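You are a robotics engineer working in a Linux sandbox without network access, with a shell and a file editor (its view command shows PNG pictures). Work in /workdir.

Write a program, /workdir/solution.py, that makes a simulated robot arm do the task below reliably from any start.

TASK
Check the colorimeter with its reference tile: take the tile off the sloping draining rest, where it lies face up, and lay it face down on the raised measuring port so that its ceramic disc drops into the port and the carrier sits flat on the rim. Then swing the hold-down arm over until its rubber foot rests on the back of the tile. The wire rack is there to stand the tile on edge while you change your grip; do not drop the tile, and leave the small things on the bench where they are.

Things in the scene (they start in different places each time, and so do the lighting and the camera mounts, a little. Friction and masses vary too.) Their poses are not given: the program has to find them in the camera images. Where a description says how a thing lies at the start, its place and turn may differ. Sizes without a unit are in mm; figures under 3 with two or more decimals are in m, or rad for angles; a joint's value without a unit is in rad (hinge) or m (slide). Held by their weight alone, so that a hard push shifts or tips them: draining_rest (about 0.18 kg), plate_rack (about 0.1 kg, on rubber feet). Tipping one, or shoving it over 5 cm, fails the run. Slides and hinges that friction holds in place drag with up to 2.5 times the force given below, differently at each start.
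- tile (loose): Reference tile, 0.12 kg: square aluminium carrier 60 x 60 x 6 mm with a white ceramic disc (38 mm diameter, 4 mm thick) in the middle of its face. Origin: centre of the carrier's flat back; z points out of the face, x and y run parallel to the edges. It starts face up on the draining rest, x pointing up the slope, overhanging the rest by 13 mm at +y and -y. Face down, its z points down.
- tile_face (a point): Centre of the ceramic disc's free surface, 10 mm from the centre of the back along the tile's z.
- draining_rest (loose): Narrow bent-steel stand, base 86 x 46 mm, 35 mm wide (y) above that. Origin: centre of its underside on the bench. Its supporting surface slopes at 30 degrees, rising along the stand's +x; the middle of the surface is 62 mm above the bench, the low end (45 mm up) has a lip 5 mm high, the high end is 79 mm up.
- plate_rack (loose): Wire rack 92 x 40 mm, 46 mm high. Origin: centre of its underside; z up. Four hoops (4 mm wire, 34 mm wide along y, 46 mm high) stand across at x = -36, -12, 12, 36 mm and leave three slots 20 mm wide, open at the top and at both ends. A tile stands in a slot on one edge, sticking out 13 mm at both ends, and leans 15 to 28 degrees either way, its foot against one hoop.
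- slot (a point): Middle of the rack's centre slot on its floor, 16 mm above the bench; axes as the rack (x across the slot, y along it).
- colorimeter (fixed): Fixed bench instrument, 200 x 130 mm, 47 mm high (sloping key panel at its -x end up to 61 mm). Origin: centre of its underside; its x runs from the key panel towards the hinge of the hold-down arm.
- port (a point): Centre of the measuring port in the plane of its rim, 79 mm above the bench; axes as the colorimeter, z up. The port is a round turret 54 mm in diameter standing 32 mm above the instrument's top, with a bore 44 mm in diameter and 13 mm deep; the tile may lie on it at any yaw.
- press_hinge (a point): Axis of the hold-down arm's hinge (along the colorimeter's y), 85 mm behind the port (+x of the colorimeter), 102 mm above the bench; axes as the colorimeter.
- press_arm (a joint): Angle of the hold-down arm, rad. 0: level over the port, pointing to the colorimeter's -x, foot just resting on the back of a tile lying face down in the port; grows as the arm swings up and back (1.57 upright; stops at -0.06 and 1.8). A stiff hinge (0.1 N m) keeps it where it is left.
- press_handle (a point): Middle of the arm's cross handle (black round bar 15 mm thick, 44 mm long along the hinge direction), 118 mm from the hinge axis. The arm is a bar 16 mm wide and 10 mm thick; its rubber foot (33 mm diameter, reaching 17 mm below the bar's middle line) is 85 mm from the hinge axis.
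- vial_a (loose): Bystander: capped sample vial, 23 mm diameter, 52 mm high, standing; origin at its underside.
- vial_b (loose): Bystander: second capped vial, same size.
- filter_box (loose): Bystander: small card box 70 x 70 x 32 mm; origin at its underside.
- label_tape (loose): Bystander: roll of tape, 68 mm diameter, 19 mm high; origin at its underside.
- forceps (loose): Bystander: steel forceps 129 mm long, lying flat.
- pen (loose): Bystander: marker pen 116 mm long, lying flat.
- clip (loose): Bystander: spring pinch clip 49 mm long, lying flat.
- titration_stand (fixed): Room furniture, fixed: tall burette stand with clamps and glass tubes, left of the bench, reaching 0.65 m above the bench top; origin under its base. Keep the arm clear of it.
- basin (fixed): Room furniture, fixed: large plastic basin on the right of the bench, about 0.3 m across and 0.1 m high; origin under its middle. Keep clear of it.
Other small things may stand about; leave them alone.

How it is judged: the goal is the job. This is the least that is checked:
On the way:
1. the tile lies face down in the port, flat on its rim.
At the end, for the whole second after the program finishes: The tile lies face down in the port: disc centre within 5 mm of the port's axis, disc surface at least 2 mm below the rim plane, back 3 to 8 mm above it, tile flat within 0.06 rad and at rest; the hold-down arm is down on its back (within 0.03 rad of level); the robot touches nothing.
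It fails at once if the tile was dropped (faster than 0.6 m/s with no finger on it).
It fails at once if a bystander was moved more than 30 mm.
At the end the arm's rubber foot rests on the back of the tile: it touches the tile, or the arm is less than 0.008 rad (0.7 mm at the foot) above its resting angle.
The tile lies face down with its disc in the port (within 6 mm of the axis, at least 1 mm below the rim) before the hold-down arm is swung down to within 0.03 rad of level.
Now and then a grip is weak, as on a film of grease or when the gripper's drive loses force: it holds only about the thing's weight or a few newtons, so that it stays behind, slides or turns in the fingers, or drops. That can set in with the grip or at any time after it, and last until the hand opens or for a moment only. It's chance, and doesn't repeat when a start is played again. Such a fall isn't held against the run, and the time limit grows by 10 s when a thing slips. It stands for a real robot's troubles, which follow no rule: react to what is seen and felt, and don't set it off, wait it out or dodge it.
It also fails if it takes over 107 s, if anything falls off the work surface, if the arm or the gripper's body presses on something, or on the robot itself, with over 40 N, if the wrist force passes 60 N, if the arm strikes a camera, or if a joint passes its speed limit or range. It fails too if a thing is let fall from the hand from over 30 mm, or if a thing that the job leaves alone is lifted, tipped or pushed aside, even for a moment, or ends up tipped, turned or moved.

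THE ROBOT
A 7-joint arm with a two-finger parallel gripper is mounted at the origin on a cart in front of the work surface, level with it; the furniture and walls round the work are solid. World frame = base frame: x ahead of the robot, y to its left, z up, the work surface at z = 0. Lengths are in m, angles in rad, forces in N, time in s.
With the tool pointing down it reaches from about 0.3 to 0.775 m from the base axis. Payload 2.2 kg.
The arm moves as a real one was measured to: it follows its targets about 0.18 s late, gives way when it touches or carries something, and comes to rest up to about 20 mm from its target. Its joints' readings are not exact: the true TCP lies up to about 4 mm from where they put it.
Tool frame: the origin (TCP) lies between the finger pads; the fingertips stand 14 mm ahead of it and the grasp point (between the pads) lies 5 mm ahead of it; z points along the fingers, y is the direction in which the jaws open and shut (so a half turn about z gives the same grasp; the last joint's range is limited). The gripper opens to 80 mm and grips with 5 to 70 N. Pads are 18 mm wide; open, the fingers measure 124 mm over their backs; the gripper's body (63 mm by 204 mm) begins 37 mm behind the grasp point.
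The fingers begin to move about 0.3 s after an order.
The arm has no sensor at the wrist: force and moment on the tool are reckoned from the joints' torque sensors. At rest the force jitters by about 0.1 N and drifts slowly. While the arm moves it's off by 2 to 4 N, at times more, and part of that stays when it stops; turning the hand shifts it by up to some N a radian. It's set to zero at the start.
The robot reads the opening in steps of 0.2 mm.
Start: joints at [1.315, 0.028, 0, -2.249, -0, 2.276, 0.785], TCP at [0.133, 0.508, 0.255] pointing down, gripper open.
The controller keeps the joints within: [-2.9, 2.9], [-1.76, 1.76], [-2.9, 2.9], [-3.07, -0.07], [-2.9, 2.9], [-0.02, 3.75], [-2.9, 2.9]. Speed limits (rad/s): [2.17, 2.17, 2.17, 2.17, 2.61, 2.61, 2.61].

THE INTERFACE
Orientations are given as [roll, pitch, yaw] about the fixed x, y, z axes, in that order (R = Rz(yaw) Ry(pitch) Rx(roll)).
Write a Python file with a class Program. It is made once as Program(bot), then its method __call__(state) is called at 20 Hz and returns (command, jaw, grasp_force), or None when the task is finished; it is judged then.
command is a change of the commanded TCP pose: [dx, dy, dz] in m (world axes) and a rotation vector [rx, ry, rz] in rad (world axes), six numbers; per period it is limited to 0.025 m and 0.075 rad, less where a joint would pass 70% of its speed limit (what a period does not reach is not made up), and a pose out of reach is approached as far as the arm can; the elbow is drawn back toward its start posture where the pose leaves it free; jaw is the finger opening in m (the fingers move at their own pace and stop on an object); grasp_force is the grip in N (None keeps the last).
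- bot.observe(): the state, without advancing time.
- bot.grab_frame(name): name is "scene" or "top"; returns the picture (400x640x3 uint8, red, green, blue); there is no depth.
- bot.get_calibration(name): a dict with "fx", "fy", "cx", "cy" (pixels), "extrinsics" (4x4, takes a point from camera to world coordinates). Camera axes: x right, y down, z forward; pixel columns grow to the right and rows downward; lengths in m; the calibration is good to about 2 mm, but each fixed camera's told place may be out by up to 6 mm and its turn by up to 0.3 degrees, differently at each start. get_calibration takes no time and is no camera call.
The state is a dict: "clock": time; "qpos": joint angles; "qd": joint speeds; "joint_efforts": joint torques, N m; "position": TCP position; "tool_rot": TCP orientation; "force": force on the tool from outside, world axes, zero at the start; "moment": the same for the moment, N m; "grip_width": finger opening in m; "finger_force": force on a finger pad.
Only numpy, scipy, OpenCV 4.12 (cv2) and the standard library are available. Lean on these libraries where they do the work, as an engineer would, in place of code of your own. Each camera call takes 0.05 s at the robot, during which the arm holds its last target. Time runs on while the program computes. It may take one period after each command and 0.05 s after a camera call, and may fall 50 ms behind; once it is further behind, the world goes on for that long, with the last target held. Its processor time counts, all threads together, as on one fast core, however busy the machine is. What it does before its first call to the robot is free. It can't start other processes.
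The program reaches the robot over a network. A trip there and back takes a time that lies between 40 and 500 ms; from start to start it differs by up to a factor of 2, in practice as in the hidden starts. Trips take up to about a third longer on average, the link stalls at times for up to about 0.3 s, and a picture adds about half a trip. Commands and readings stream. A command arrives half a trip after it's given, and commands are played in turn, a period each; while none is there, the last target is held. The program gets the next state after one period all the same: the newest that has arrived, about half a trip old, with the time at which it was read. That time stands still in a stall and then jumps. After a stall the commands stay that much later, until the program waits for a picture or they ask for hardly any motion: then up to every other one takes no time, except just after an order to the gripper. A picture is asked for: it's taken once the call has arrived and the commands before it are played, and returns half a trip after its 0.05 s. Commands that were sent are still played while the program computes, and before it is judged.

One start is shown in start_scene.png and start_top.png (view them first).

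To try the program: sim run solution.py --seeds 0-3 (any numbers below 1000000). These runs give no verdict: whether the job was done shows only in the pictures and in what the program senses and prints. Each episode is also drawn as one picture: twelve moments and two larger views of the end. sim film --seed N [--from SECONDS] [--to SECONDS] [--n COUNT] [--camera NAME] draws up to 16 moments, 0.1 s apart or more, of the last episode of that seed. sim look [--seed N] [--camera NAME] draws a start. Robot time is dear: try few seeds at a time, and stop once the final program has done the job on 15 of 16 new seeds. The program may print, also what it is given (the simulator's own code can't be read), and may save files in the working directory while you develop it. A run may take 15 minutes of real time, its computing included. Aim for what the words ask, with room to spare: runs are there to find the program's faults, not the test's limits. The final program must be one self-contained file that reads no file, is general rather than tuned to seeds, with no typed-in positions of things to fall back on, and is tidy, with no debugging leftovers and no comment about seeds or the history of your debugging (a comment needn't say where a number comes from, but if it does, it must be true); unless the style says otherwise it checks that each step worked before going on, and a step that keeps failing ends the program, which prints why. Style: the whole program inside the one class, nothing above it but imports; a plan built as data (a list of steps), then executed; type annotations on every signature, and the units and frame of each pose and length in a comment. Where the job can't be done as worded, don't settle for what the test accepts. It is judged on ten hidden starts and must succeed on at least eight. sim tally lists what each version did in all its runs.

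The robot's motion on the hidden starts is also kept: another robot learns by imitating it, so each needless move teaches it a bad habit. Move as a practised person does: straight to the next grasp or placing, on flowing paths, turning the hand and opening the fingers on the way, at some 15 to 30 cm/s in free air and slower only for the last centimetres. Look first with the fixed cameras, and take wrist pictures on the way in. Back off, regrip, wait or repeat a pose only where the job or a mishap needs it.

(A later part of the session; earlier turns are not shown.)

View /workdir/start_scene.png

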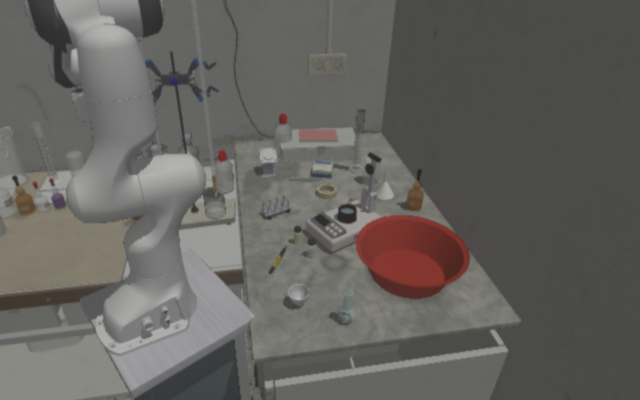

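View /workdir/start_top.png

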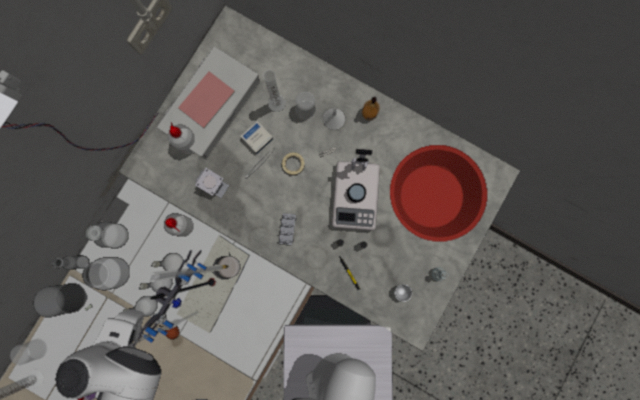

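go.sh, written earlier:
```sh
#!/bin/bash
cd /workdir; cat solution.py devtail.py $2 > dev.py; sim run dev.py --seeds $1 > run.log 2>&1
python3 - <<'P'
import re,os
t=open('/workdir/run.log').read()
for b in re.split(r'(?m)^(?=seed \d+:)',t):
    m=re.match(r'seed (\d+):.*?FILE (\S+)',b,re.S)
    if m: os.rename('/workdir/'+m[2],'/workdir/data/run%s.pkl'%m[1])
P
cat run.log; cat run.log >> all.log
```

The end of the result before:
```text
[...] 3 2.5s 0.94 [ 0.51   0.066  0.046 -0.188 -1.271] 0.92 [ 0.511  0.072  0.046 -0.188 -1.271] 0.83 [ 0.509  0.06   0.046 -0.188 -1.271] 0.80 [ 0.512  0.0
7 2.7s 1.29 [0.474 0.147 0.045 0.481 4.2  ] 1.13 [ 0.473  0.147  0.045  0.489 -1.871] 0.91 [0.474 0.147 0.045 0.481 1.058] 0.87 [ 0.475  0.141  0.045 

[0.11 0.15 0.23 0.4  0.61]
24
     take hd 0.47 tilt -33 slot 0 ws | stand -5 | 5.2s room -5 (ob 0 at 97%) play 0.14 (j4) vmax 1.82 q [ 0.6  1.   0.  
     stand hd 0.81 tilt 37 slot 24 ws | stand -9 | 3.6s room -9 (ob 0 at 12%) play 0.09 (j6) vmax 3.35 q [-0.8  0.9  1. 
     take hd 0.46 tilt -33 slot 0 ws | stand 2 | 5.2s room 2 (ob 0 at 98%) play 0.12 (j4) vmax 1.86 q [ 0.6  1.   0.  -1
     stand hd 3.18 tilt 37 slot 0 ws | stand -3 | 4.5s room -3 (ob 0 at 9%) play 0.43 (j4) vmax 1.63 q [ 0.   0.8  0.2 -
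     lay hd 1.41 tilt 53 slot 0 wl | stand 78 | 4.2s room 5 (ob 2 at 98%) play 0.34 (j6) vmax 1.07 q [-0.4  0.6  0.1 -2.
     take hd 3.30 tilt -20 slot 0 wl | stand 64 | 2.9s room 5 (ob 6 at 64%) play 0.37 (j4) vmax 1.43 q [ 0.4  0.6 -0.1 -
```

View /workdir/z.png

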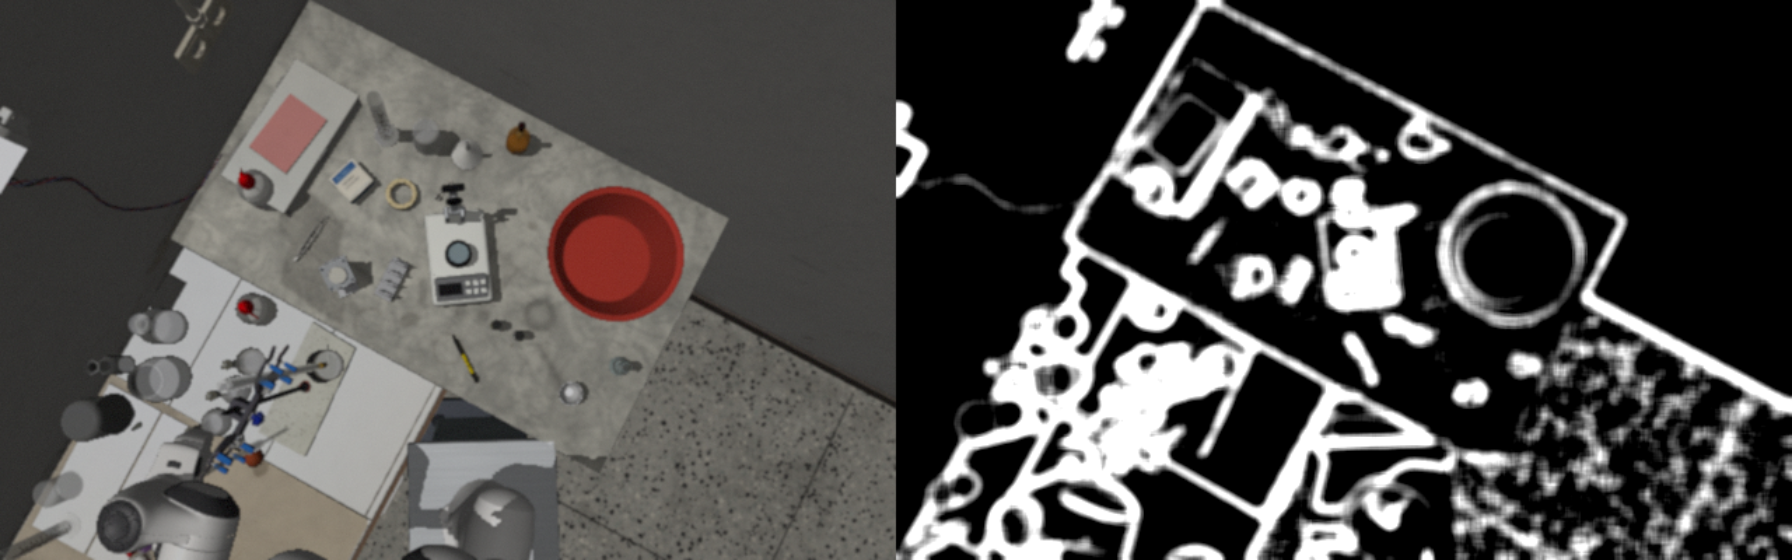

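```bash
cd /workdir; export OMP_NUM_THREADS=1 OPENBLAS_NUM_THREADS=1; python3 - <<'E'
from ed import *
edit('merit < 0.55','merit < 0.7','TRIES = 5','TRIES = 6')
E
cat > t29.py <<'E'
from off import *
for s in (1,19,6,5):
    P=solution.Program(Bot(load(s)));P._survey();print(s,P.stand[:3,3].round(3))
    R=P._extend([(0.,[],P.stage,P.joints)],'take')
    for r in R[:8]:
        step=r[1][0];a,b,af=P._ways(step,P.stage);q=P.joints;Q=[]
        for T in P._frame(P._timed(P.stage.hand,a+b+af.leave)): q=P._follow(q,T);Q.append(q)
        g=P._clearance(P._frames(np.array(Q)))[0][40:,0];n=P._extend([r],'stand')
        print('  %.1f'%r[0],np.round(step[1:3],2),step.avoid,'gap %.0f at %d/%d'%(g.min()*1e3,g.argmin(),len(g)),r[3].round(1),[(round(x[0],1),round(x[1][1].heading,1)) for x in n[:2]])
E
python3 t29.py
```

```text
1 [0.265 0.359 0.   ]
  15.8 [ 0.47 -0.58] stand gap -11 at 68/72 [ 0.6  1.   0.  -1.1  0.1  1.6  0.9] [(np.float64(34.1), np.float64(4.0)), (np.float64(34.6), np.float64(4.0))]
19 [0.259 0.36  0.   ]
  13.9 [ 0.46 -0.58] stand gap -5 at 70/73 [ 0.6  1.   0.  -1.1  0.1  1.6  0.9] [(np.float64(28.0), np.float64(3.2)), (np.float64(28.4), np.float64(3.2))]
  20.3 [ 0.46 -0.47] stand gap -17 at 66/72 [ 0.6  0.9  0.  -1.3  0.1  1.7  0.9] [(np.float64(42.2), np.float64(3.2)), (np.float64(42.8), np.float64(3.2))]
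6 [0.261 0.358 0.   ]
  5.1 [ 0.04 -0.58] stand gap 22 at 61/69 [ 0.5  0.9  0.1 -1.4  0.2  1.8  1.2] [(np.float64(10.0), np.float64(2.9)), (np.float64(10.6), np.float64(2.9))]
  5.4 [ 0.04 -0.66] stand gap 34 at 63/69 [ 0.5  0.9  0.1 -1.3  0.2  1.6  1.2] [(np.float64(10.1), np.float64(2.9)), (np.float64(10.7), np.float64(2.9))]
  7.3 [ 0.04 -0.75]  gap 19 at 20/63 [ 0.4  1.   0.1 -1.2  0.2  1.5  1.2] [(np.float64(12.1), np.float64(2.9)), (np.float64(12.4), np.float64(2.9))]
  8.7 [ 0.04 -0.47] stand gap 7 at 61/69 [ 0.5  0.8  0.1 -1.5  0.2  1.9  1.2] [(np.float64(17.1), np.float64(2.9)), (np.float64(17.6), np.float64(2.9))]
  19.2 [ 0.04 -0.35] stand gap -11 at 62/69 [ 0.5  0.7  0.  -1.7  0.2  2.1  1.2] [(np.float64(37.3), np.float64(2.9)), (np.float64(38.7), np.float64(2.9))]
5 [0.261 0.355 0.   ]
  7.7 [ 0.28 -0.75]  gap 14 at 20/62 [ 0.5  1.   0.1 -1.2  0.1  1.5  1. ] [(np.float64(15.7), np.float64(3.5)), (np.float64(19.7), np.float64(0.3))]
  8.4 [ 0.28 -0.66]  gap 10 at 20/61 [ 0.5  0.9  0.  -1.3  0.1  1.6  1. ] [(np.float64(20.8), np.float64(3.5)), (np.float64(23.5), np.float64(0.3))]
  10.1 [ 0.28 -0.58]  gap 4 at 21/61 [ 0.5  0.8  0.  -1.5  0.1  1.7  1. ] [(np.float64(29.2), np.float64(3.5)), (np.float64(30.3), np.float64(3.5))]
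  13.8 [ 0.28 -0.84]  gap 19 at 19/62 [ 0.5  1.1  0.1 -1.   0.1  1.3  1. ] [(np.float64(20.2), np.float64(3.5)), (np.float64(25.0), np.float64(0.3))]
  15.0 [ 0.28 -0.47]  gap -6 at 53/61 [ 0.6  0.8  0.  -1.6  0.1  1.9  1. ] [(np.float64(46.1), np.float64(3.5)), (np.float64(46.5), np.float64(3.5))]
```

```bash
cd /workdir; export OMP_NUM_THREADS=1 OPENBLAS_NUM_THREADS=1; python3 - <<'E'
from ed import *
edit('''        up = np.array([0, 0, 1]) + (along * np.sign(along[2]) if abs(along[2]) > 0.8 else 0)
        clear = self._moved(grip, up / up[2] * (0.04 if abs(along[2]) > 0.8 else 0.02))
        high = self._moved(clear, [0, 0, max(self.CRUISE - clear[2], 0.02)])
''','''        on_edge = abs(along[2]) > 0.8
        up = np.array([0, 0, 1]) + on_edge * np.sign(along[2]) * along
        clear = self._moved(grip, up / up[2] * (0.04 if on_edge else 0.02))
        high = self._moved(clear, [0, 0, max(self.CRUISE - clear[2], 0.02)])
        if step.avoid == "stand" and not on_edge:  # the forearm may lie under the stand's clamp
            high[:2] += 0.045 * self._unit(np.array([grip[1], -grip[0]]))
''')
E
cat >> t29.py <<'E'
    step=R[0][1][0];a,b,af=P._ways(step,P.stage);q=P.joints;Q=[]
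    for T in P._frame(P._timed(P.stage.hand,a+b+af.leave)): q=P._follow(q,T);Q.append(q)
    print((P._clearance(P._frames(np.array(Q)))[0][::2,0]*1e3).round().astype(int))
E
python3 t29.py | cut -c1-100
```

```text
1 [0.265 0.359 0.   ]
  15.8 [ 0.47 -0.58] stand gap -6 at 62/73 [ 0.6  1.   0.  -1.1  0.1  1.6  0.9] [(np.float64(27.3), 
[ 15  14   8  -1   9  28  34  40  47  54  64  77  90 101 108 108 109 106
 103 100  97  93  87  89  99 114 102  85  76  69  76  83  87  89  86  75
  60  45  31  18   9   5   2   1   2   1   0  -2  -3  -4  -5  -6  -5   1
   8  13  13]
19 [0.259 0.36  0.   ]
  13.9 [ 0.46 -0.58] stand gap 1 at 63/74 [ 0.6  1.   0.  -1.1  0.1  1.6  0.9] [(np.float64(22.8), n
  20.3 [ 0.46 -0.47] stand gap -14 at 62/74 [ 0.6  0.9  0.  -1.3  0.1  1.7  0.9] [(np.float64(34.5),
[  9  13   8   0   3  23  32  36  45  51  61  74  87  98 108 108 109 107
 103 100  98  93  87  87  96 111 104  86  76  68  73  82  87  90  90  81
  68  53  39  28  18  13   6   4   4   4   4   4   4   3   2   1   1   5
  12  17  19]
6 [0.261 0.358 0.   ]
  5.1 [ 0.04 -0.58] stand gap 22 at 58/70 [ 0.5  0.9  0.1 -1.4  0.2  1.8  1.2] [(np.float64(9.8), np
  5.4 [ 0.04 -0.66] stand gap 35 at 58/71 [ 0.5  0.9  0.1 -1.3  0.2  1.6  1.2] [(np.float64(10.1), n
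  7.3 [ 0.04 -0.75]  gap 19 at 20/63 [ 0.4  1.   0.1 -1.2  0.2  1.5  1.2] [(np.float64(12.1), np.flo
  8.7 [ 0.04 -0.47] stand gap 8 at 57/70 [ 0.5  0.8  0.1 -1.5  0.2  1.9  1.2] [(np.float64(13.5), np
  19.2 [ 0.04 -0.35] stand gap -11 at 57/70 [ 0.5  0.7  0.  -1.7  0.2  2.1  1.2] [(np.float64(25.9),
[ 10  15   9   0   5  24  32  36  44  51  61  75  88  99 107 108 109 106
 103 100  97  93  87  88  98 112 102  85  77  73  84  95 103 108 103  91
  77  65  52  40  32  29  27  27  26  25  24  23  22  22  23  30  42  50
  53]
5 [0.261 0.355 0.   ]
  7.7 [ 0.28 -0.75]  gap 14 at 20/62 [ 0.5  1.   0.1 -1.2  0.1  1.5  1. ] [(np.float64(15.7), np.flo
  8.4 [ 0.28 -0.66]  gap 10 at 20/61 [ 0.5  0.9  0.  -1.3  0.1  1.6  1. ] [(np.float64(20.8), np.flo
  10.1 [ 0.28 -0.58]  gap 4 at 21/61 [ 0.5  0.8  0.  -1.5  0.1  1.7  1. ] [(np.float64(29.2), np.flo
  13.8 [ 0.28 -0.84]  gap 19 at 19/62 [ 0.5  1.1  0.1 -1.   0.1  1.3  1. ] [(np.float64(20.2), np.fl
  15.0 [ 0.28 -0.47]  gap -6 at 53/61 [ 0.6  0.8  0.  -1.6  0.1  1.9  1. ] [(np.float64(46.1), np.fl
[  9  14  11   0   4  23  31  36  43  51  61  75  88  99 107 108 109 106
 102 100  97  93  87  88  98 110  95  67  43  23  14  19  20  23  26  25
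  32  35  35  34  33  31  30  29  27  27  26  25  25  24  25]
```

```bash
cd /workdir; export OMP_NUM_THREADS=1 OPENBLAS_NUM_THREADS=1; cat > t30.py <<'E'
from off import *
P=solution.Program(Bot(load(19)));P._survey();q=P.joints;B=P.balls
path=P._timed(P.stage.hand,P.stage.leave);Q=[]
for T in P._frame(path): q=P._follow(q,T);Q.append(q)
F=P._frames(np.array(Q))
for b in B:
    P.balls=[b];g=P._clearance(F)[0][:,0]*1e3
    if g.min()<35: print(b[0],b[1][0],b[2],g[:24].round().astype(int))
print(path[:24:3].round(3),P._yaw(P.stand),np.arctan2(P.stand[1,3],P.stand[0,3]))
E
python3 t30.py
```

```text
4 [ 0.    -0.005  0.   ] 0.048 [  9  10  14  20  28  37  48  60  71  82  92 101 109 116 123 131 140 148
 155 161 166 169 173 177]
5 [ 0.04   0.    -0.005] 0.046 [  9  10  13  18  26  36  47  58  68  78  87  94  99 103 107 110 113 116
 118 118 117 116 114 113]
6 [ 0.     0.    -0.035] 0.043 [ 25  26  26  28  32  37  45  54  63  72  80  86  91  94  97 101 106 108
 109 109 108 106 104 103]
6 [0.042 0.042 0.09 ] 0.028 [19 18 16 12  8  6  8 13 21 29 36 42 47 51 56 60 63 67 72 75 79 83 88 93]
7 [-0.02  -0.09  -0.088] 0.012 [ 23  22  19  15  10   7   0  -2   3  13  23  32  41  44  48  54  62  71
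  80  89  97 105 112 118]
7 [ 0.02  -0.09  -0.088] 0.012 [58 57 55 51 45 41 33 28 26 28 30 32 32 33 36 42 45 47 51 56 61 68 74 81]
[[ 1.320e-01  5.080e-01  2.500e-01  1.316e+00 -1.000e-03]
 [ 1.210e-01  5.030e-01  2.520e-01  1.337e+00 -1.000e-03]
 [ 8.900e-02  4.880e-01  2.580e-01  1.397e+00 -1.000e-03]
 [ 5.200e-02  4.710e-01  2.660e-01  1.464e+00 -0.000e+00]
 [ 3.100e-02  4.420e-01  2.710e-01  1.501e+00 -0.000e+00]
 [ 2.600e-02  4.020e-01  2.760e-01  1.506e+00  0.000e+00]
 [ 2.800e-02  3.620e-01  2.790e-01  1.491e+00  0.000e+00]
 [ 4.700e-02  3.280e-01  2.800e-01  1.418e+00  0.000e+00]] -0.5465137118618024 0.9456897438698435
```

```bash
cd /workdir; export OMP_NUM_THREADS=1 OPENBLAS_NUM_THREADS=1; python3 - <<'E'
from ed import *
edit('(0.56, 0.02, 0.27), (0.56, -0.09, 0.28)','(0.56, 0.06, 0.255), (0.59, -0.09, 0.275)')
E
python3 t30.py; sed -i 's/^DROPS.*/DROPS = {}/' drop.py; ./go.sh 30-35 | grep -v 'jaw\|FILE\|drawn'
```

```text
4 [ 0.    -0.005  0.   ] 0.048 [  9  10  13  19  27  37  48  59  70  80  89  95 101 106 112 119 127 135
 144 153 160 165 169 172]
5 [ 0.04   0.    -0.005] 0.046 [  9  11  14  20  28  39  51  63  74  84  91  97  99 101 103 107 111 116
 119 123 125 125 124 121]
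6 [ 0.     0.    -0.035] 0.043 [ 25  26  28  32  39  47  58  69  79  87  92  94  95  96  97 100 104 109
 114 117 118 118 116 113]
6 [0.042 0.042 0.09 ] 0.028 [19 19 18 16 16 19 25 33 41 48 51 52 52 51 53 56 62 67 71 75 79 82 84 86]
7 [-0.02  -0.09  -0.088] 0.012 [ 23  22  21  19  18  17  15  18  24  30  33  35  36  39  45  49  53  60
  67  76  84  91  98 105]
[[ 1.320e-01  5.080e-01  2.490e-01  1.316e+00 -1.000e-03]
 [ 1.200e-01  5.070e-01  2.500e-01  1.340e+00 -1.000e-03]
 [ 8.400e-02  5.050e-01  2.520e-01  1.408e+00 -1.000e-03]
 [ 4.700e-02  4.980e-01  2.550e-01  1.479e+00 -0.000e+00]
 [ 2.900e-02  4.700e-01  2.590e-01  1.511e+00 -0.000e+00]
 [ 2.300e-02  4.290e-01  2.650e-01  1.520e+00  0.000e+00]
 [ 1.700e-02  3.880e-01  2.700e-01  1.528e+00  0.000e+00]
 [ 2.300e-02  3.500e-01  2.750e-01  1.501e+00  0.000e+00]] -0.5465137118618024 0.9456897438698435
seed 30: ran (37.7 s, 1.36 s of it while the program computed)
  peaks (forces smoothed over 0.04 s; joint_speed as a share of its limit): {'wrist_N': 8.19, 'joint_speed': 0.65}
  printed:
    0.6 == _take (-0.0, -0.66, 0.0, '')
    6.8 look bias [-5.  -1.4  0.3] hold None track [ 0.5  0.6 -3.5 -0.1 -0. ] cpu 0.09
    8.5 rest err [ 0.5  0.3 -1.1 -0.   0.3] F [ 2.9  3.1 -0.1]
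    9.3 == _stand (0.02, 0.0, -0.02, '')
    12.7 look bias [-3.2 -4.1 -0.9] hold [  -2.4    5.  -112.1] track [-5.4  3.6 -2.   0.1  0.2] cpu 0.31
    14.4 rest err [-1.3  1.9  1.3  0.6  0.5] F [ 0.2 -0.9  1.6]
    15.2 == _take (0.02, -0.35, 0.0, '')
    18.6 look bias [-4.  -3.  -0.5] hold None track [-2.8 -1.8 -3.3 -0.3  0.3] cpu 0.11
    20.1 rest err [ 0.   0.  -0.3 -0.3  0.3] F [1.4 0.6 0.2]
    21.0 == _lay (-0.8, 0.0, 0.0, '')
    24.9 look bias [-4.1 -3.1  0.6] hold [  3.8   2.9 -52.2] track [-0.8 -1.4 -3.   0.   0.3] cpu 0.32
    27.1 rest err [-0.2  2.4  4.1  0.1  0.6] F [ 0.6 -0.8  4. ]
    29.6 seat [ 0.7  1.5  0.9 -1.  -0. ] 8.4
    29.6 == _swing (0.14, 0.0, 0.0, '')
    34.4 rest err [ 1.5  1.   6.7 -0.3  0.7] F [-2.2  2.9  7.8]
    Done: the tile is in the port and the hold-down arm is on it.
seed 31: ran (39.53 s, 1.62 s of it while the program computed)
  peaks (forces smoothed over 0.04 s; joint_speed as a share of its limit): {'wrist_N': 9.75, 'joint_speed': 0.62}
  printed:
    0.5 == _take (0.08, -0.35, 0.0, 'lever')
    6.7 look bias [-1.2  3.9  2. ] hold None track [-2.1 -5.  -6.4  0.   0.2] cpu 0.10
    8.2 rest err [ 0.   0.5 -0.8  0.1  0.3] F [ 3.1 -1.7 -1.4]
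    9.2 == _stand (2.99, 0.0, 0.02, '')
    14.0 look bias [-0.3  1.9  3.6] hold [  -3.8    1.3 -129.5] track [-1.6  4.2 -7.3  0.  -0.3] cpu 0.21
    15.8 rest err [-2.3 -0.4  4.4  0.   0. ] F [-3.7 -1.7  3.1]
    16.4 == _take (2.99, -0.35, 0.0, '')
    20.0 look bias [1.8 0.3 3.1] hold None track [-4.7  2.4 -0.   0.3  0.1] cpu 0.12
    21.9 rest err [-0.5  2.6  1.7 -0.2 -0.2] F [-6.5  0.5 -1.9]
    22.7 == _lay (0.84, 0.0, 0.0, 'lever')
    26.8 look bias [0.8 0.7 0.8] hold [  1.8   4.5 -52.4] track [-0.8 -0.4  0.1 -0.  -0.3] cpu 0.34
    28.9 rest err [ 0.5 -0.9  2.2 -0.2 -0.1] F [-3.5 -1.4  1.8]
    31.1 seat [ 2.4 -1.7  0.3 -0.4 -0.5] 4.6
    31.1 == _swing (3.04, 0.0, 0.0, 'lever')
    36.3 rest err [ 2.3  2.2  6.7  0.2 -0.6] F [-7.  -1.2  8.8]
    Done: the tile is in the port and the hold-down arm is on it.
seed 32: ran (42.55 s, 1.54 s of it while the program computed)
  peaks (forces smoothed over 0.04 s; joint_speed as a share of its limit): {'wrist_N': 9.44, 'joint_speed': 0.62}
  printed:
    0.7 == _take (0.33, -0.58, 0.0, '')
    6.7 look bias [-1.2  9.2  1.2] hold None track [ -2.1 -10.5  -6.1   0.    0.1] cpu 0.11
    8.4 rest err [ 0.4  0.6 -1.5  0.1  0.3] F [-1.2  1.2  2.1]
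    9.2 == _stand (3.65, 0.0, 0.02, 'stand')
    14.6 look bias [-3.2  9.9  1.6] hold [  -2.1    2.3 -116.2] track [ 0.8  0.5 -5.7  0.   0. ] cpu 0.21
    16.5 rest err [-1.8  0.4  2.7  0.1  0.2] F [2.2 3.1 0.6]
    17.2 == _take (3.65, -0.35, 0.0, '')
    20.8 look bias [-0.3  5.8  1.4] hold None track [-3.6  3.2 -0.  -0.4  0. ] cpu 0.12
    22.6 rest err [-1.4  0.4 -0.   0.1  0.1] F [-0.4  0.6  0.2]
    23.5 == _lay (0.68, 0.0, 0.0, 'lever')
    28.6 look bias [-1.   6.7  0.8] hold [  1.4   3.1 -52.6] track [-0.7  0.1 -1.6  0.  -0.3] cpu 0.23
    30.9 rest err [ 0.7 -0.6  2.8 -0.2 -0.1] F [-1.3  1.5 -1.9]
    33.5 seat [ 1.8 -1.6 -0.  -0.6 -0.2] 5.3
    33.5 == _swing (3.2, 0.0, 0.0, 'lever')
    39.1 rest err [ 0.6  2.5  6.8 -0.2 -0.4] F [-2.6  0.7 10.3]
    Done: the tile is in the port and the hold-down arm is on it.
seed 33: ran (35.18 s, 1.16 s of it while the program computed)
  peaks (forces smoothed over 0.04 s; joint_speed as a share of its limit): {'wrist_N': 9.44, 'joint_speed': 0.62}
  printed:
    0.4 == _take (0.22, -0.84, 0.0, '')
    6.2 look bias [-0.5  2.4  0.1] hold None track [-2.2 -3.1 -1.2 -0.1  0.2] cpu 0.07
    7.9 rest err [ 0.4  0.5 -1.2 -0.   0.3] F [ 3.7 -1.1 -4. ]
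    8.8 == _stand (0.05, 0.0, -0.02, '')
    12.0 look bias [ 0.5 -3.6  0.8] hold [  -2.3    5.8 -102.2] track [-3.9  3.2 -2.7  0.1  0.2] cpu 0.27
    13.8 rest err [-0.1  1.3  2.8  0.6  0.6] F [ 0.3 -2.2  0.5]
    14.7 == _take (0.05, -0.66, 0.0, '')
    18.0 look bias [ 0.1 -0.7  0.8] hold None track [-2.5 -3.1 -2.9 -0.3  0.1] cpu 0.12
    19.4 rest err [-0.2  1.   0.1 -0.2  0.2] F [ 2.8 -0.5 -1.2]
    20.1 == _lay (-0.18, 0.0, 0.0, '')
    23.6 look bias [-0.9 -4.7  1.2] hold [  3.1   1.3 -34.8] track [-0.9  4.6 -3.2  0.4  0. ] cpu 0.27
    25.7 rest err [ 1.9  1.8  4.8 -0.1  0.8] F [-1.2 -0.8 -0.8]
    27.9 seat [ 2.  -0.1  0.2 -2.6 -0.4] 2.1
    27.9 == _swing (0.13, 0.0, 0.0, '')
    32.1 rest err [ 1.6  2.7  7.2 -0.1  0.7] F [-3.5 -0.1  8.9]
    Done: the tile is in the port and the hold-down arm is on it.
seed 34: ran (41.98 s, 1.6 s of it while the program computed)
  peaks (forces smoothed over 0.04 s; joint_speed as a share of its limit): {'wrist_N': 7.03, 'joint_speed': 0.67}
  printed:
    0.6 == _take (0.38, -0.58, 0.0, '')
    7.3 look bias [-6.1  0.3 -1.2] hold None track [ 2.8 -1.2 -0.   0.   0.1] cpu 0.14
    9.1 rest err [ 0.5  0.5 -0.6  0.1  0.3] F [-1.2  1.5 -1.1]
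    9.8 == _stand (3.31, 0.0, 0.02, '')
    14.7 look bias [-6.2 -2.   2.1] hold [  -1.7    3.3 -116.2] track [-0.8  3.8 -7.4  0.  -0.1] cpu 0.16
    16.6 rest err [-2.   0.3  4.4  0.  -0.4] F [-3.1 -1.1  3.4]
    17.6 == _take (3.31, -0.35, 0.0, '')
    21.2 look bias [-4.8 -4.6  1.3] hold None track [-1.7  3.2  2.1 -0.2  0.1] cpu 0.14
    23.0 rest err [-0.7  0.6  0.5 -0.3  0.3] F [ 3.4 -0.3  1.3]
    23.8 == _lay (0.84, 0.0, 0.0, '')
    28.2 look bias [-4.4 -2.5 -0.3] hold [  3.3   3.5 -52.7] track [-1.8 -1.3  1.2 -0.1  0.3] cpu 0.27
    30.6 rest err [-0.3  0.8  1.2 -0.   0.2] F [ 2.   4.3 -1.4]
    33.2 seat [ 1.4 -0.4 -0.  -0.5 -0.4] 5.3
    33.2 == _swing (3.36, 0.0, 0.0, 'lever')
    38.8 rest err [ 1.9  3.3  5.7 -0.4 -0.2] F [-0.9  1.7  5.9]
    Done: the tile is in the port and the hold-down arm is on it.
seed 35: ran (39.42 s, 1.48 s of it while the program computed)
  peaks (forces smoothed over 0.04 s; joint_speed as a share of its limit): {'wrist_N': 9.63, 'joint_speed': 0.62}
  printed:
    0.5 == _take (0.2, -0.35, 0.0, '')
    6.7 look bias [-1.8 -0.9 -0. ] hold None track [-1.7 -0.5 -5.   0.1  0.1] cpu 0.09
    8.1 rest err [ 0.1  0.4 -0.8  0.1  0.3] F [-0.3  2.8 -1.2]
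    8.9 == _stand (3.52, 0.0, 0.02, '')
    13.8 look bias [-3.4  0.2  0.8] hold [  -1.6    1.7 -129.4] track [ 0.   0.4 -5.3  0.2 -0.1] cpu 0.17
    15.8 rest err [-2.   0.3  2.2  0.2  0.1] F [ 3.6  4.  -2.2]
    16.7 == _take (3.52, -0.47, 0.0, '')
    20.4 look bias [-1.6 -3.7  1.3] hold None track [-3.2  6.  -0.7 -0.2 -0.1] cpu 0.09
    22.1 rest err [-1.4  1.3  0.3 -0.1 -0.1] F [-2.   2.1  0.1]
    22.9 == _lay (1.13, 0.0, 0.0, 'lever')
    27.2 look bias [-0.2 -2.7  0.8] hold [  2.4   3.3 -45.7] track [-4.5 -0.5 -2.9 -0.   0. ] cpu 0.20
    29.3 rest err [-1.  -0.4  2.9 -0.3 -0.2] F [-3.2 -3.7 -3.6]
    31.6 seat [-0.3 -0.7  0.5  0.7 -0.5] 6.3
    31.6 == _swing (3.01, 0.0, 0.0, 'lever')
    36.3 rest err [ 1.7  2.   6.8  0.1 -0.5] F [-1.2  2.9 10.7]
    Done: the tile is in the port and the hold-down arm is on it.
6 run
```

```bash
cd /workdir; export OMP_NUM_THREADS=1 OPENBLAS_NUM_THREADS=1; cat > t31.py <<'E'
from rv import *
# at the lay look: where do the screws alone put the tile, against where all marks put it
for s in (11,0,16,19,4,1,3,7,30,31,32,33,34,35):
    D,P=loadrun(s)
    L=[L for L in D['looks'] if L['tag']=='_lay' and L['stage'][3] is not None][-1]
    vs=setup(P,L);P._locate_hand(vs);v=vs[0]
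    T=P._nudged(v.links[7],np.r_[P.bias,0,0,0])@P._held(P.stage.hold);d=P.draws[:,:3]*[.002,.002,1e-5];F=np.tile(T,(len(d),1,1));F[:,:3,3]+=d
    m,c,o=P._weigh(d,P._screw_odds(v,F));pk=peaks(P,v,None,None);pk2=peaks(P,vs[1],None,None)
    f=lambda pk:[None if p is None or p[1]<2.5 else p[0].round(1).tolist() for p in pk]
    print(s,'hd %.1f'%P._pose(T,0)[3],(m[:2]*1e3).round(1),round(o,1),f(pk),f(pk2))
E
python3 t31.py; timeout 900 python3 t21.py 16,19,4,9,30,31,32,33,34,35 | head -16
```

View /workdir/pics/film_37_7.png

```text
11 hd -0.5 [-0.3 -0.3] 3.4 [[-0.7, -1.6], [0.0, -1.0], [0.9, 1.4], [0.7, 0.7]] [[-0.0, 1.5], [-0.2, -0.1], None, None]
0 hd -0.7 [-0.6 -0.4] 3.6 [[-2.3, -2.9], [-0.9, -1.0], [0.3, 0.6], [0.3, -0.4]] [None, [0.0, -2.6], [1.1, 0.6], None]
16 hd -0.1 [-0.1 -0.4] 3.6 [[-2.5, -0.9], [0.4, -0.1], None, None] [[-0.8, -0.9], [-0.6, 0.4], None, None]
19 hd 1.0 [ 1.5 -0.8] 2.4 [[-2.7, 1.5], [0.4, 0.8], None, None] [[-1.1, 0.1], None, None, None]
4 hd 1.2 [ 0.4 -0.3] 3.3 [[-1.6, 4.4], None, [-1.0, 0.2], None] [[-0.5, 0.2], None, None, None]
1 hd -3.1 [ 0. -0.] 0.0 [[0.8, 0.5], [0.2, 0.2], None, None] [None, None, [-1.6, 0.8], None]
3 hd 1.5 [ 0.8 -0.5] 2.6 [[1.7, 0.7], None, [-1.5, 0.1], None] [[-1.2, 2.1], None, None, None]
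7 hd 0.1 [ 0.1 -1.2] 3.2 [[-2.8, -0.7], [-0.1, 0.2], None, None] [[-1.5, -1.4], [-0.1, 0.6], None, None]
30 hd -0.8 [ 0.1 -0.8] 3.7 [[0.7, -0.9], None, [-0.5, 0.9], [-1.1, -0.2]] [None, [0.7, -1.3], [0.1, 1.3], None]
31 hd 0.8 [ 0.4 -0.5] 3.3 [[-1.5, 1.7], None, [-1.2, 0.2], None] [[-0.7, 0.5], [0.1, 0.7], None, None]
32 hd 0.7 [ 0.3 -0.6] 3.8 [[-1.4, 1.5], None, [-1.0, -0.9], [-0.6, -0.1]] [[-1.2, 0.5], [-0.8, 0.4], None, None]
33 hd -0.2 [-0.4 -2.5] 2.0 [[-2.7, -0.7], [0.3, -0.5], None, None] [[-2.1, -0.1], [-0.3, 0.1], None, None]
34 hd 0.8 [ 0.5 -0.3] 3.9 [[-1.3, 2.3], None, [-1.6, -0.9], [-0.9, -0.2]] [[-0.2, 0.5], [0.1, 0.6], None, None]
35 hd 1.1 [ 0.3 -0.1] 3.6 [[0.0, 2.3], None, [-1.6, -1.9], [2.6, 1.1]] [[-1.4, 0.5], None, None, None]
geom cap/window/pad (item axes)
 [[-0.69 -0.76  0.86]
 [-0.44  1.22 -0.14]
 [ 0.    0.58  0.57]] [ 0.39  0.39  0.45  0.37  0.37  0.6  10.    0.51  0.28]
0 0 38 [0.09 0.03] [1.26 0.67]
0 1 19 [-0.41  0.13] [0.96 0.4 ]
1 0 14 [ 1.06 -0.32] [0.78 0.58]
1 1 11 [ 0.11 -0.34] [0.37 0.63]
2 0 12 [-0.21 -0.02] [0.56 0.55]
2 1 18 [-1.76 -0.12] [1.99 0.86]
3 0 10 [-0.9  -0.14] [2.07 0.95]
3 1 4 [0.19 0.41] [0.84 1.24]
4 0 0 [nan nan] [nan nan]
4 1 0 [nan nan] [nan nan]
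16 _take [-3.24  0.36  1.55] [ 0.16 -1.72  0.12] [0.23 0.04 0.14]
16 _stand [-1.19 -4.04 -0.4 ] [0.99 0.06 0.18] [-1.51 -1.91 -2.11]
/workdir/t21.py:26: RuntimeWarning: Mean of empty slice.
  for c in(0,1): m=R[(R[:,0]==k)&(R[:,1]==c),2:];print(k,c,len(m),m.mean(0),m.std(0))
numpy/_core/_methods.py:136: RuntimeWarning: invalid value encountered in divide
  ret = um.true_divide(
numpy/_core/_methods.py:222: RuntimeWarning: Degrees of freedom <= 0 for slice
  ret = _var(a, axis=axis, dtype=dtype, out=out, ddof=ddof,
numpy/_core/_methods.py:180: RuntimeWarning: invalid value encountered in divide
  arrmean = um.true_divide(arrmean, div, out=arrmean,
numpy/_core/_methods.py:211: RuntimeWarning: invalid value encountered in divide
  ret = um.true_divide(
```

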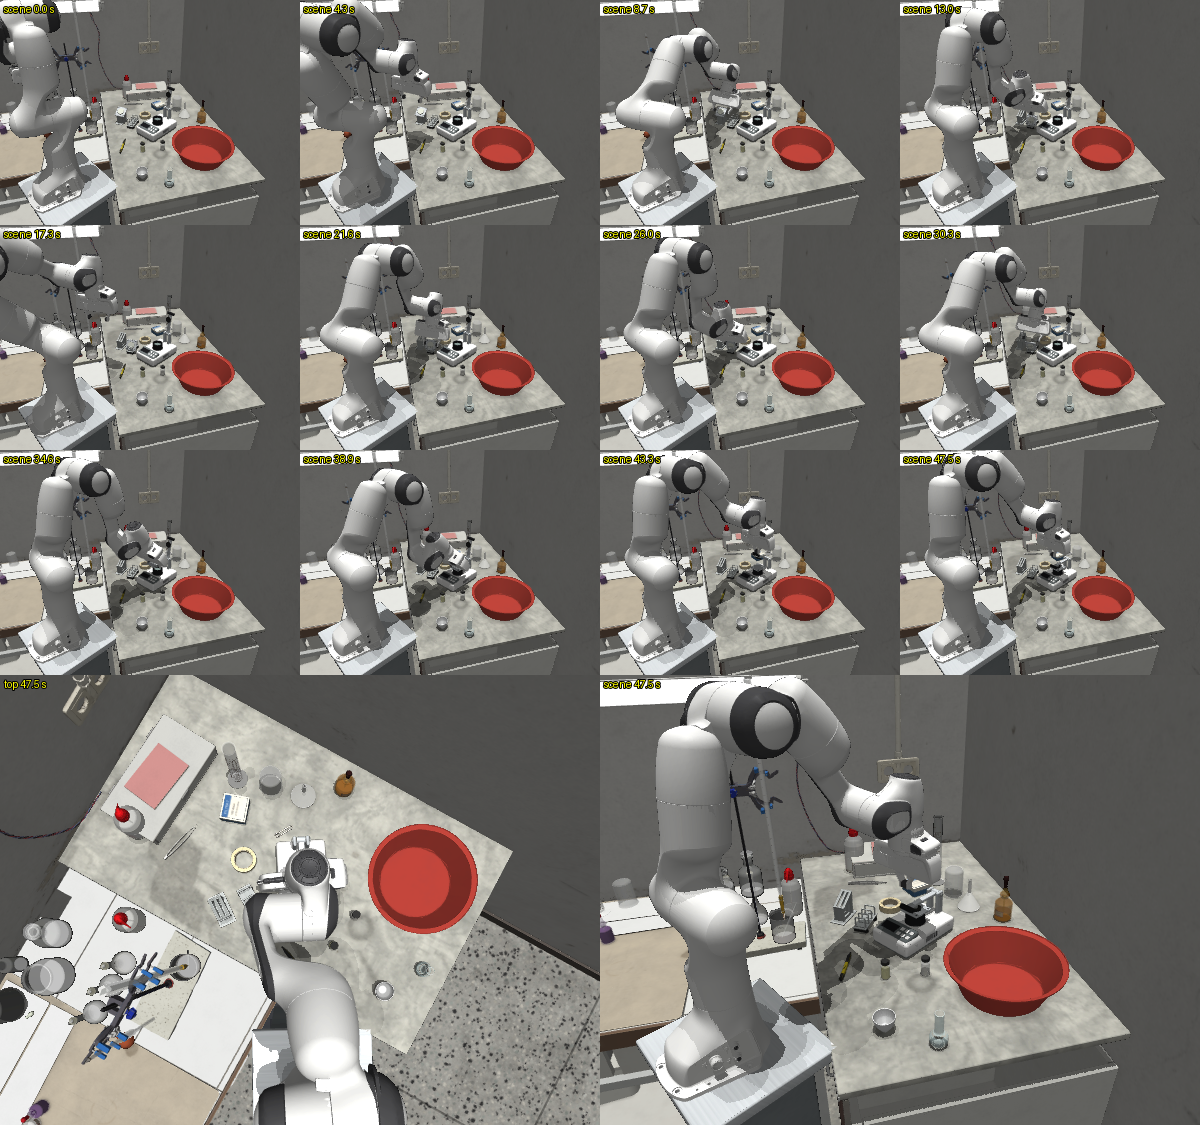

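```bash
cd /workdir; export OMP_NUM_THREADS=1 OPENBLAS_NUM_THREADS=1; python3 - <<'E'
from ed import *
from rv import *
print(Pr._upright([0.043, 0.0395, 0.0687], np.pi / 4, np.pi - 0.3)@[-.00044,.00122,-.00014,1]*1e3)
for s in (16,19,4,30,31,32,33,34,35):
    D,P=loadrun(s);T=D['ticks'];t=np.array([a[0]['clock'] for a in T]);F=np.array([a[0]['force'] for a in T]);m=[x[0] for x in D['marks']]+[999]
    print(s,[round(float(np.linalg.norm((f:=F[(t>=a)&(t<b)])-f[0],axis=1).max()),1) for a,b in zip(m,m[1:])], 'min ff held',min(a[0]['finger_force'] for a in T if a[5] in('_stand','_lay') and a[0]['grip_width']<.0605 and a[0]['finger_force']>0))
edit('[0.089, 0.0726, 0.0013]','[0.0886, 0.0734, 0.0019]','[0.043, 0.0395, 0.0687]','[0.0427, 0.0403, 0.0687]','/ 2 + 0.0005','/ 2 + 0.0009','side * half, -0.0008]','side * half, -0.0012]',
'''            if opening == 0 and self._grips_firmly():
                return
''','''            if opening == 0 and self._has_tile():
                if self._grips_firmly():
                    return
                deadline = min(deadline, self.state["clock"] + 0.35)
''',
'''        for attempt in range(self.TRIES):
            try:
                if attempt:
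                    yield from self._recover()
                for step in self._plan():
                    yield from actions[step.action](step)
''','''        action = "plan"
        for attempt in range(self.TRIES):
            try:
                if attempt:
                    yield from self._recover(tile_laid=action == "swing")
                for step in self._plan():
                    action = step.action
                    yield from actions[action](step)
''','''print(f"Try {attempt + 1} failed: {failure}.")''','''print(f"Try {attempt + 1} failed at '{action}': {failure}.")''',
'def _recover(self)','def _recover(self, tile_laid: bool)','not holding and self.lever > 1.2','not holding and not tile_laid')
edit('def g(*a):','def g(*a,**k):','yield from f(*a)','yield from f(*a,**k)',fn='devtail.py')
E
```

```text
[  42.41   40.63   68.96 1000.  ]
16 [8.0, 6.2, 6.4, 9.8, 10.8] min ff held 35.32201409339905
19 [11.8, 13.3, 5.2, 5.0, 9.1] min ff held 2.5456560775637627
4 [9.3, 10.6, 7.3, 9.2, 14.8] min ff held 20.505536198616028
30 [5.7, 10.6, 3.8, 7.0, 16.5] min ff held 21.84573291890956
31 [5.2, 13.3, 4.9, 10.9, 11.6] min ff held 39.89640311803669
32 [5.3, 7.7, 5.5, 9.7, 12.5] min ff held 21.541509217030335
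33 [5.8, 6.9, 3.7, 9.2, 15.5] min ff held 39.56089576393424
34 [4.9, 5.6, 6.8, 7.5, 8.1] min ff held 33.863814129290404
35 [6.6, 7.5, 7.5, 8.4, 18.0] min ff held 10.250922583476756
```

```bash
cd /workdir; export OMP_NUM_THREADS=1 OPENBLAS_NUM_THREADS=1; cp solution.py old2.py; python3 - <<'E'
from ed import *
edit('BLOW = 20.0','BLOW = 26.0',
'from typing import','from operator import itemgetter\nfrom typing import',
'sorted(grown, key=lambda route: route[0])','sorted(grown, key=itemgetter(0))',
'max(candidates, key=lambda candidate: candidate[0])','max(candidates, key=itemgetter(0))',
'max(cases, key=lambda case: case[2])','max(cases, key=itemgetter(2))',
'''        x, _ = self._fit(views, lambda x, view: [(self.shapes[name], frame(x, view))],
                         spread=[0.01, 0.01, 0.2, 0.01, 0.01], steps=[.001, .001, .03, .001, .001])
''','''        def items(x: np.ndarray, view: "Program.View") -> list:
            return [(self.shapes[name], frame(x, view))]

        # Parameters: shift along x and y (m), turn (rad), shift across the scene picture (m).
        x = self._fit(views, items, [0.01, 0.01, 0.2, 0.01, 0.01], [0.001, 0.001, 0.03, 0.001, 0.001])
''',
'''    def _fit(self, views: list, model: Callable, spread: Sequence[float], steps: Sequence[float],
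             start: Optional[np.ndarray] = None) -> tuple:''','''    def _fit(self, views: list, model: Callable, spread: Sequence[float],
             steps: Sequence[float]) -> np.ndarray:''',
'''        They are expected within their spread of zero, and a step changes the pictures just
        noticeably. Also returns how uncertain each parameter remains.
''','''        They are expected within their spread of zero, and a step changes the pictures just noticeably.
''','np.zeros(len(spread)) if start is None else start','np.zeros(len(spread))',
'return x, np.sqrt(np.diag(np.linalg.inv(curvature + prior)))','return x',
'''    def __init__(self, bot: Any) -> None:
''','''    # What the survey finds.
    colorimeter: np.ndarray  # frame, world
    rack: np.ndarray  # frame, world
    rest: np.ndarray  # frame, world
    stand: np.ndarray  # frame, world, under the middle of the burette clamp, x along the clamp
    basin: np.ndarray  # frame, world
    lever: float  # rad, angle of the hold-down arm
    first_views: list
    stage: Stage

    def __init__(self, bot: Any) -> None:
''',
'''        self.jaw = self.JAW_OPEN
        self.joints = self.HOME.copy()  # the controller's targets, as reckoned here''','''        self.jaw = self.JAW_OPEN  # m, commanded
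        self.joints = self.HOME.copy()  # rad, the controller's targets as reckoned here''',
'# commanded frame of the hand','# commanded frame of the hand, world','# pose the hand is meant to have','# pose the hand is meant to have, world',
'''        self.draws = np.random.default_rng(0).standard_normal((40000, 6))''','''        self.draws = np.random.default_rng(0).standard_normal((40000, 6))  # for weighing guesses''',
'''        hold: Optional[np.ndarray] = None

    PERIOD''','''        hold: Optional[np.ndarray] = None  # in the hand's axes; None if the tile is not held

    PERIOD''',
'''        """Pushes the handle over with closed fingers until the foot is felt to rest on the tile."""''','''        """Pushes the handle over with closed fingers until the foot stops it on the tile."""''',
'''        height = self._hand()[2] - after.hand[2]
''','''        height = self._hand()[2] - after.hand[2]  # m above where a level arm stops the fingers
''')
method('_find_lever','''
    def _find_lever(self, views: list) -> float:
        """Angle (rad) of the hold-down arm."""
        def lever(angle: float) -> list:
            return [(self.shapes["lever"], self._lever_frame(angle))]

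        angles = np.arange(-0.04, 1.83, 0.04)
        rough = angles[np.argmax([sum(self._match(view, lever(angle), 1).max() for view in views)
                                  for angle in angles])]

        def items(x: np.ndarray, _view: "Program.View") -> list:
            return lever(rough + x[0])

        return float(rough + self._fit(views, items, [0.05], [0.012])[0])
''')
edit('''        hinge = self.colorimeter @ self._upright([self.HINGE_BACK, 0, self.HINGE_HEIGHT], pitch=self.lever)
''','''        hinge = self._lever_frame(self.lever)
''','''    def _seated(self''','''    def _lever_frame(self, angle: float) -> np.ndarray:
        """Frame (world) on the hinge of the hold-down arm at an angle (rad); the arm lies along -x."""
        return self.colorimeter @ self._upright([self.HINGE_BACK, 0, self.HINGE_HEIGHT], pitch=angle)

    def _seated(self''',
'''        approach, final, after = {"take": self._ways_take, "stand": self._ways_stand,
                                  "lay": self._ways_lay, "swing": self._ways_swing,
                                  "withdraw": self._ways_withdraw}[step.action](step, stage)
''','''        ways = {"take": self._ways_take, "stand": self._ways_stand, "lay": self._ways_lay,
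                "swing": self._ways_swing, "withdraw": self._ways_withdraw}
        approach, final, after = ways[step.action](step, stage)
''',
'''    def _ways_take(self, step: Step, stage: Stage) -> tuple:
''','''    def _ways_take(self, step: Step, stage: Stage) -> tuple:
        """Along the fingers' line to the tile, and up with it (poses: world; lengths: m)."""
''','''        grip[2] = max(grip[2], 0.009 * (np.cos(step.tilt) + abs(np.sin(step.tilt))) + 0.001)
''','''        # The fingertips' lower corners stay above the bench.
        grip[2] = max(grip[2], 0.009 * (np.cos(step.tilt) + abs(np.sin(step.tilt))) + 0.001)
''',
'''    def _ways_stand(self, step: Step, stage: Stage) -> tuple:
''','''    def _ways_stand(self, step: Step, stage: Stage) -> tuple:
        """Down into the slot while the tile begins to lean (poses: world; lengths: m)."""
''','''        def hand(height: float, lean: float) -> np.ndarray:
''','''        def hand(height: float, lean: float) -> np.ndarray:
            """Pose of the hand with the tile so high (m) over the floor, at a lean (rad)."""
''','''    def _ways_lay(self, step: Step, stage: Stage) -> tuple:
''','''    def _ways_lay(self, step: Step, stage: Stage) -> tuple:
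        """Slantwise into the port and then level (poses: world; lengths: m)."""
''','''        def hand(ahead: float, up: float, dip: float) -> np.ndarray:
''','''        def hand(ahead: float, up: float, dip: float) -> np.ndarray:
            """Pose of the hand that holds the tile there."""
''','''    def _ways_swing(self, step: Step, stage: Stage) -> tuple:
''','''    def _ways_swing(self, step: Step, stage: Stage) -> tuple:
        """Over the handle to behind it, and round with it (poses: world; lengths: m)."""
''','''        """To a place in front of the robot's base where the arm hides little of the bench."""''','''        """To a pose (world) near the robot's base in which the arm hides little of the bench."""''',
'''        """Way between two poses that bends away from the burette stand or the hold-down arm."""''','''        """Way between two poses (world) that bends away from the burette stand or the hold-down arm."""''',
'''            hinge = (self.colorimeter @ [self.HINGE_BACK + 0.02, 0, 0, 1])[:2]
''','''            hinge = (self.colorimeter @ [self.HINGE_BACK + 0.02, 0, 0, 1])[:2]  # m, world
''',
'''                pose[:2] = hinge + max(np.linalg.norm(pose[:2] - hinge), 0.18) * self._unit(pose[:2] - hinge)
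''','''                radius = max(np.linalg.norm(pose[:2] - hinge), 0.18)  # m
                pose[:2] = hinge + radius * self._unit(pose[:2] - hinge)
''',
'''    def _target(self, pose''','''    def _target(self, pose''',
'''    def _hold_still(self, periods: int) -> Iterator[np.ndarray]:
''','''    def _hold_still(self, periods: int) -> Iterator[np.ndarray]:
        """Lets the arm catch up with its target."""
''','''    def _has_tile(self) -> bool:
''','''    def _has_tile(self) -> bool:
        """Whether the opening (m) is that of the tile's width."""
''','''    def _view(self, camera: dict, image: np.ndarray, joints: np.ndarray) -> View:
''','''    def _view(self, camera: dict, image: np.ndarray, joints: np.ndarray) -> View:
        """A picture made ready for use, with the part of it that the robot covers."""
''',
'''        for distance, pixel, radius in sorted(zip(self._depth(camera, middles).tolist(),
                                                  np.int32(16 * self._project(camera, middles + self.bias)).tolist(),
                                                  radii), reverse=True):
''','''        pixels = np.int32(16 * self._project(camera, middles + self.bias)).tolist()
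        for distance, pixel, radius in zip(self._depth(camera, middles).tolist(), pixels, radii):
''',
'''            for _, (step,), _, _ in self._extend([(0.0, [], self.stage, self.joints)], "withdraw")[:1]:
                yield from self._move(self._ways(step, self.stage)[0])
''','''            routes = self._extend([(0.0, [], self.stage, self.joints)], "withdraw")
            if routes:
                yield from self._move(self._ways(routes[0][1][0], self.stage)[0])
''',
'''        hand, holding = self._hand(), self.stage.hold is not None
        if hand[2] < 0.2:
            back = np.array([0, 0, 0.04]) if holding else -0.05 * self._frame(hand)[:3, 2] + [0, 0, 0.015]
''','''        hand, holding = self._hand(), self.stage.hold is not None
        if hand[2] < 0.25:
            # The shift (m, world): up with the tile, or else back along the fingers.
            back = np.array([0, 0, 0.04]) if holding else -0.05 * self._frame(hand)[:3, 2] + [0, 0, 0.015]
''',
'''        """Follows a way, more slowly where a joint needs it; stops at a blow or a lost tile."""''','''        """Follows a way, more slowly where a joint needs it; stops at a blow (N) or a lost tile."""''',
'''        """The marks on the wrist and the finger pads, where they are expected."""''','''        """The marks on the wrist and the finger pads where expected; lengths in m in the links' axes."""''',
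'''        """Updates the bias of the hand's reading, and the hold, from pictures."""''','''        """Updates the bias of the hand's reading (m, world), and the hold, from pictures."""''',
'''        poses = pose + self.draws[:, :5] * [0.003, 0.003, 0.0012, 0.05, 0.03]''','''        poses = pose + self.draws[:, :5] * [0.003, 0.003, 0.0012, 0.05, 0.03]  # m and rad, world''',
'''    def _shape(self, faces: list) -> Shape:
''','''    def _shape(self, faces: list) -> Shape:
        """A shape from a list of (material, corners in m)."""
''')
method('_find_tile','''
    def _find_tile(self, views: list) -> np.ndarray:
        """Pose (world) of a loose tile: where its screws show, in the rack or on the draining rest."""
        def score(pose: np.ndarray, pictures: list) -> float:
            frame = self._frame(pose)
            return sum(self._match(view, [(self.shapes["tile"], frame)], 1).max()
                       + 0.015 * self._screw_odds(view, frame[None])[0] for view in pictures)

        news = [self._news(view, first) for view, first in zip(views, self.first_views)]
        lying = [self._locate_tile(news, pose)[0] for pose in self._screw_guesses(news)]
        # The screws look the same from both sides, and a slight tilt is taken for none.
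        lying = [np.r_[pose[:4], pose[4] * (abs(pose[4]) > 0.13) + flip]
                 for pose in lying for flip in (0, np.pi)]
        standing = [np.r_[(self.rack @ [slot + 0.003 * lean, along, self.SLOT_FLOOR + 0.0295, 1])[:3],
                          self._yaw(self.rack), side * np.pi / 2 - lean * self.LEAN_REST]
                    for slot in self.SLOTS for along in (-0.012, -0.006, 0, 0.006, 0.012)  # m, rack's axes
                    for lean in (-1, 1) for side in (-1, 1)]
        resting = self._locate_tile(views, self._pose(self.rest @ self._tile_on_rest(), 0))[0]
        # What looked like the tile at the start counts for less, except on the draining rest.
        # Flat on the bench and standing in a slot are favoured.
        options = [(score(pose, views) - 0.5 * max(score(pose, self.first_views), 0)
                    + 0.15 * (pose[2] < 0.01 or index >= len(lying)), pose)
                   for index, pose in enumerate(lying + standing)]
        merit, best = max(options + [(score(resting, views) - 0.2, resting)], key=itemgetter(0))
        if merit < 0.7:
            raise self.Failure("the tile cannot be found in the pictures")
        return best
''')
edit('''        try: return super()._find_tile(v)
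        finally: s.say('find', *['%.2f %s' % (a, b.round(3)) for a, b in getattr(s, 'dbg', [])[:3]])''','''        r = super()._find_tile(v); s.say('find', r.round(3)); return r''',fn='devtail.py')
E
awk 'length>112{print NR": "$0}' solution.py; grep -n lambda solution.py; awk '/def _locate_hand/{f=0} /def _find_tile/{f=1} f' solution.py | sed -n '26,200p'
```

```text
945:         change = cv2.GaussianBlur(np.log((view.image + np.float32(20)) / (first.image + np.float32(20))), (0, 0), 0.8)
973:             odds = sum(self._screw_odds(view, self._frame(poses)) for view in views) + 3 * (abs(poses[:, 4]) < 0.01)
1017:                     odds += cv2.remap(chart, cells, None, cv2.INTER_LINEAR, borderValue=float(chart.min())).ravel()
        return best

    def _news(self, view: View, first: View) -> View:
        """A view without the dark spots in places that look as they did in the first one."""
        change = cv2.GaussianBlur(np.log((view.image + np.float32(20)) / (first.image + np.float32(20))), (0, 0), 0.8)
        changed = (abs(change - np.median(change)).max(2) > 0.05) & np.isinf(view.depth) & np.isinf(first.depth)
        changed = cv2.resize(cv2.dilate(np.uint8(changed), None), view.spots.shape[::-1])
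        return view._replace(spots=view.spots * changed)

    def _screw_guesses(self, views: list) -> list:
        """Poses, face down, that put two screws on a pair of dark spots and explain most others."""
        top = views[0]
        pixels = (cv2.connectedComponentsWithStats(np.uint8(top.spots > 0.3))[3][1:] + 0.5) / self.ZOOM - 0.5
        places = self._on_plane(top.camera, pixels, 0.04)
        near = ((abs(np.hypot(places[:, 0], places[:, 1]) - 0.55) < 0.25) & (abs(places[:, 1] - 0.1) < 0.4)
                & (np.linalg.norm(places - self.basin[:3, 3], axis=1) > 0.13))
        pixels, places = pixels[near], places[near]
        first, second = np.nonzero(abs(cdist(places, places) - 2 * self.SCREW) < 0.004)
        guesses = []
        # The pair is taken to be level, and the lower edge to lie at one of these heights (m).
        for level in (0, 0.017, 0.032, 0.047, 0.062, 0.079):
            poses = []
            for tilt in np.arange(-1.2, 1.25, 0.08):
                height = level + 0.03 * abs(np.sin(tilt)) + 0.004 * np.cos(tilt)
                rise = self.SCREW * np.sin(tilt) + 0.003 * np.cos(tilt)
                points = self._on_plane(top.camera, pixels, height + rise)[:, :2]
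                across = points[second] - points[first]
                heading = np.arctan2(across[:, 0], -across[:, 1])
                middles = (points[first] + across / 2 - np.c_[np.cos(heading), np.sin(heading)]
                           * (self.SCREW * np.cos(tilt) - 0.003 * np.sin(tilt)))
                poses.append(np.c_[middles, np.full(len(first), height), heading, np.full(len(first), tilt)])
            poses = np.vstack(poses)
            odds = sum(self._screw_odds(view, self._frame(poses)) for view in views) + 3 * (abs(poses[:, 4]) < 0.01)
            for _ in range(min(3, len(poses))):
                guesses.append(poses[odds.argmax()])
                odds[np.linalg.norm(poses[:, :3] - guesses[-1][:3], axis=1) < 0.02] = -np.inf
        return guesses

    def _locate_tile(self, views: list, pose: np.ndarray) -> tuple:
        """Pose of a tile by its screws, from a close guess, and the log odds that it is there."""
        poses = pose + self.draws[:, :5] * [0.003, 0.003, 0.0012, 0.05, 0.03]  # m and rad, world
        frames = self._frame(poses)
        pose, _, odds = self._weigh(poses, sum(self._screw_odds(view, frames) for view in views))
        return pose, odds

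    def _hand_marks(self, view: View) -> list:
        """The marks on the wrist and the finger pads where expected; lengths in m in the links' axes."""
        links, hold = view.links.copy(), self.stage.hold
        links[:, :3, 3] += self.bias
        cap = links[5] @ self._upright([0.0886, 0.0734, 0.0019], -0.2, roll=-np.pi / 2)
        window = links[6] @ self._upright([0.0427, 0.0403, 0.0687], np.pi / 4, np.pi - 0.3)
        outline = np.array([[0.035 * np.cos(a), 0.033 * np.sin(a), 0] for a in np.arange(8) * np.pi / 4])
        half = self.state["grip_width"] / 2 + 0.0009
        items = [(self.shapes["finger"],
                  links[7] @ self._upright([0, side * half, -0.0012], (1 - side) * np.pi / 2, roll=-np.pi / 2))
                 for side in (-1, 1)]
        if (view.camera["extrinsics"][:3, 3] - links[7, :3, 3]) @ links[7, :3, 1] < 0:
            items.reverse()
        if hold is not None:
            items.insert(1, (self.shapes["tile"], links[7] @ self._held(hold)))
        pad = np.array([[0, 0, 0.004]])
        return [self.Mark([(self.shapes["wrist cap"], cap)], 0, outline, 4.5, 0.0015),
                self.Mark([(self.shapes["wrist window"], window)], 0, 0 * pad, 5, 0.0009),
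                self.Mark(items, 0, pad, 6, 0.0008), self.Mark(items, len(items) - 1, pad, 6, 0.0008)]
```

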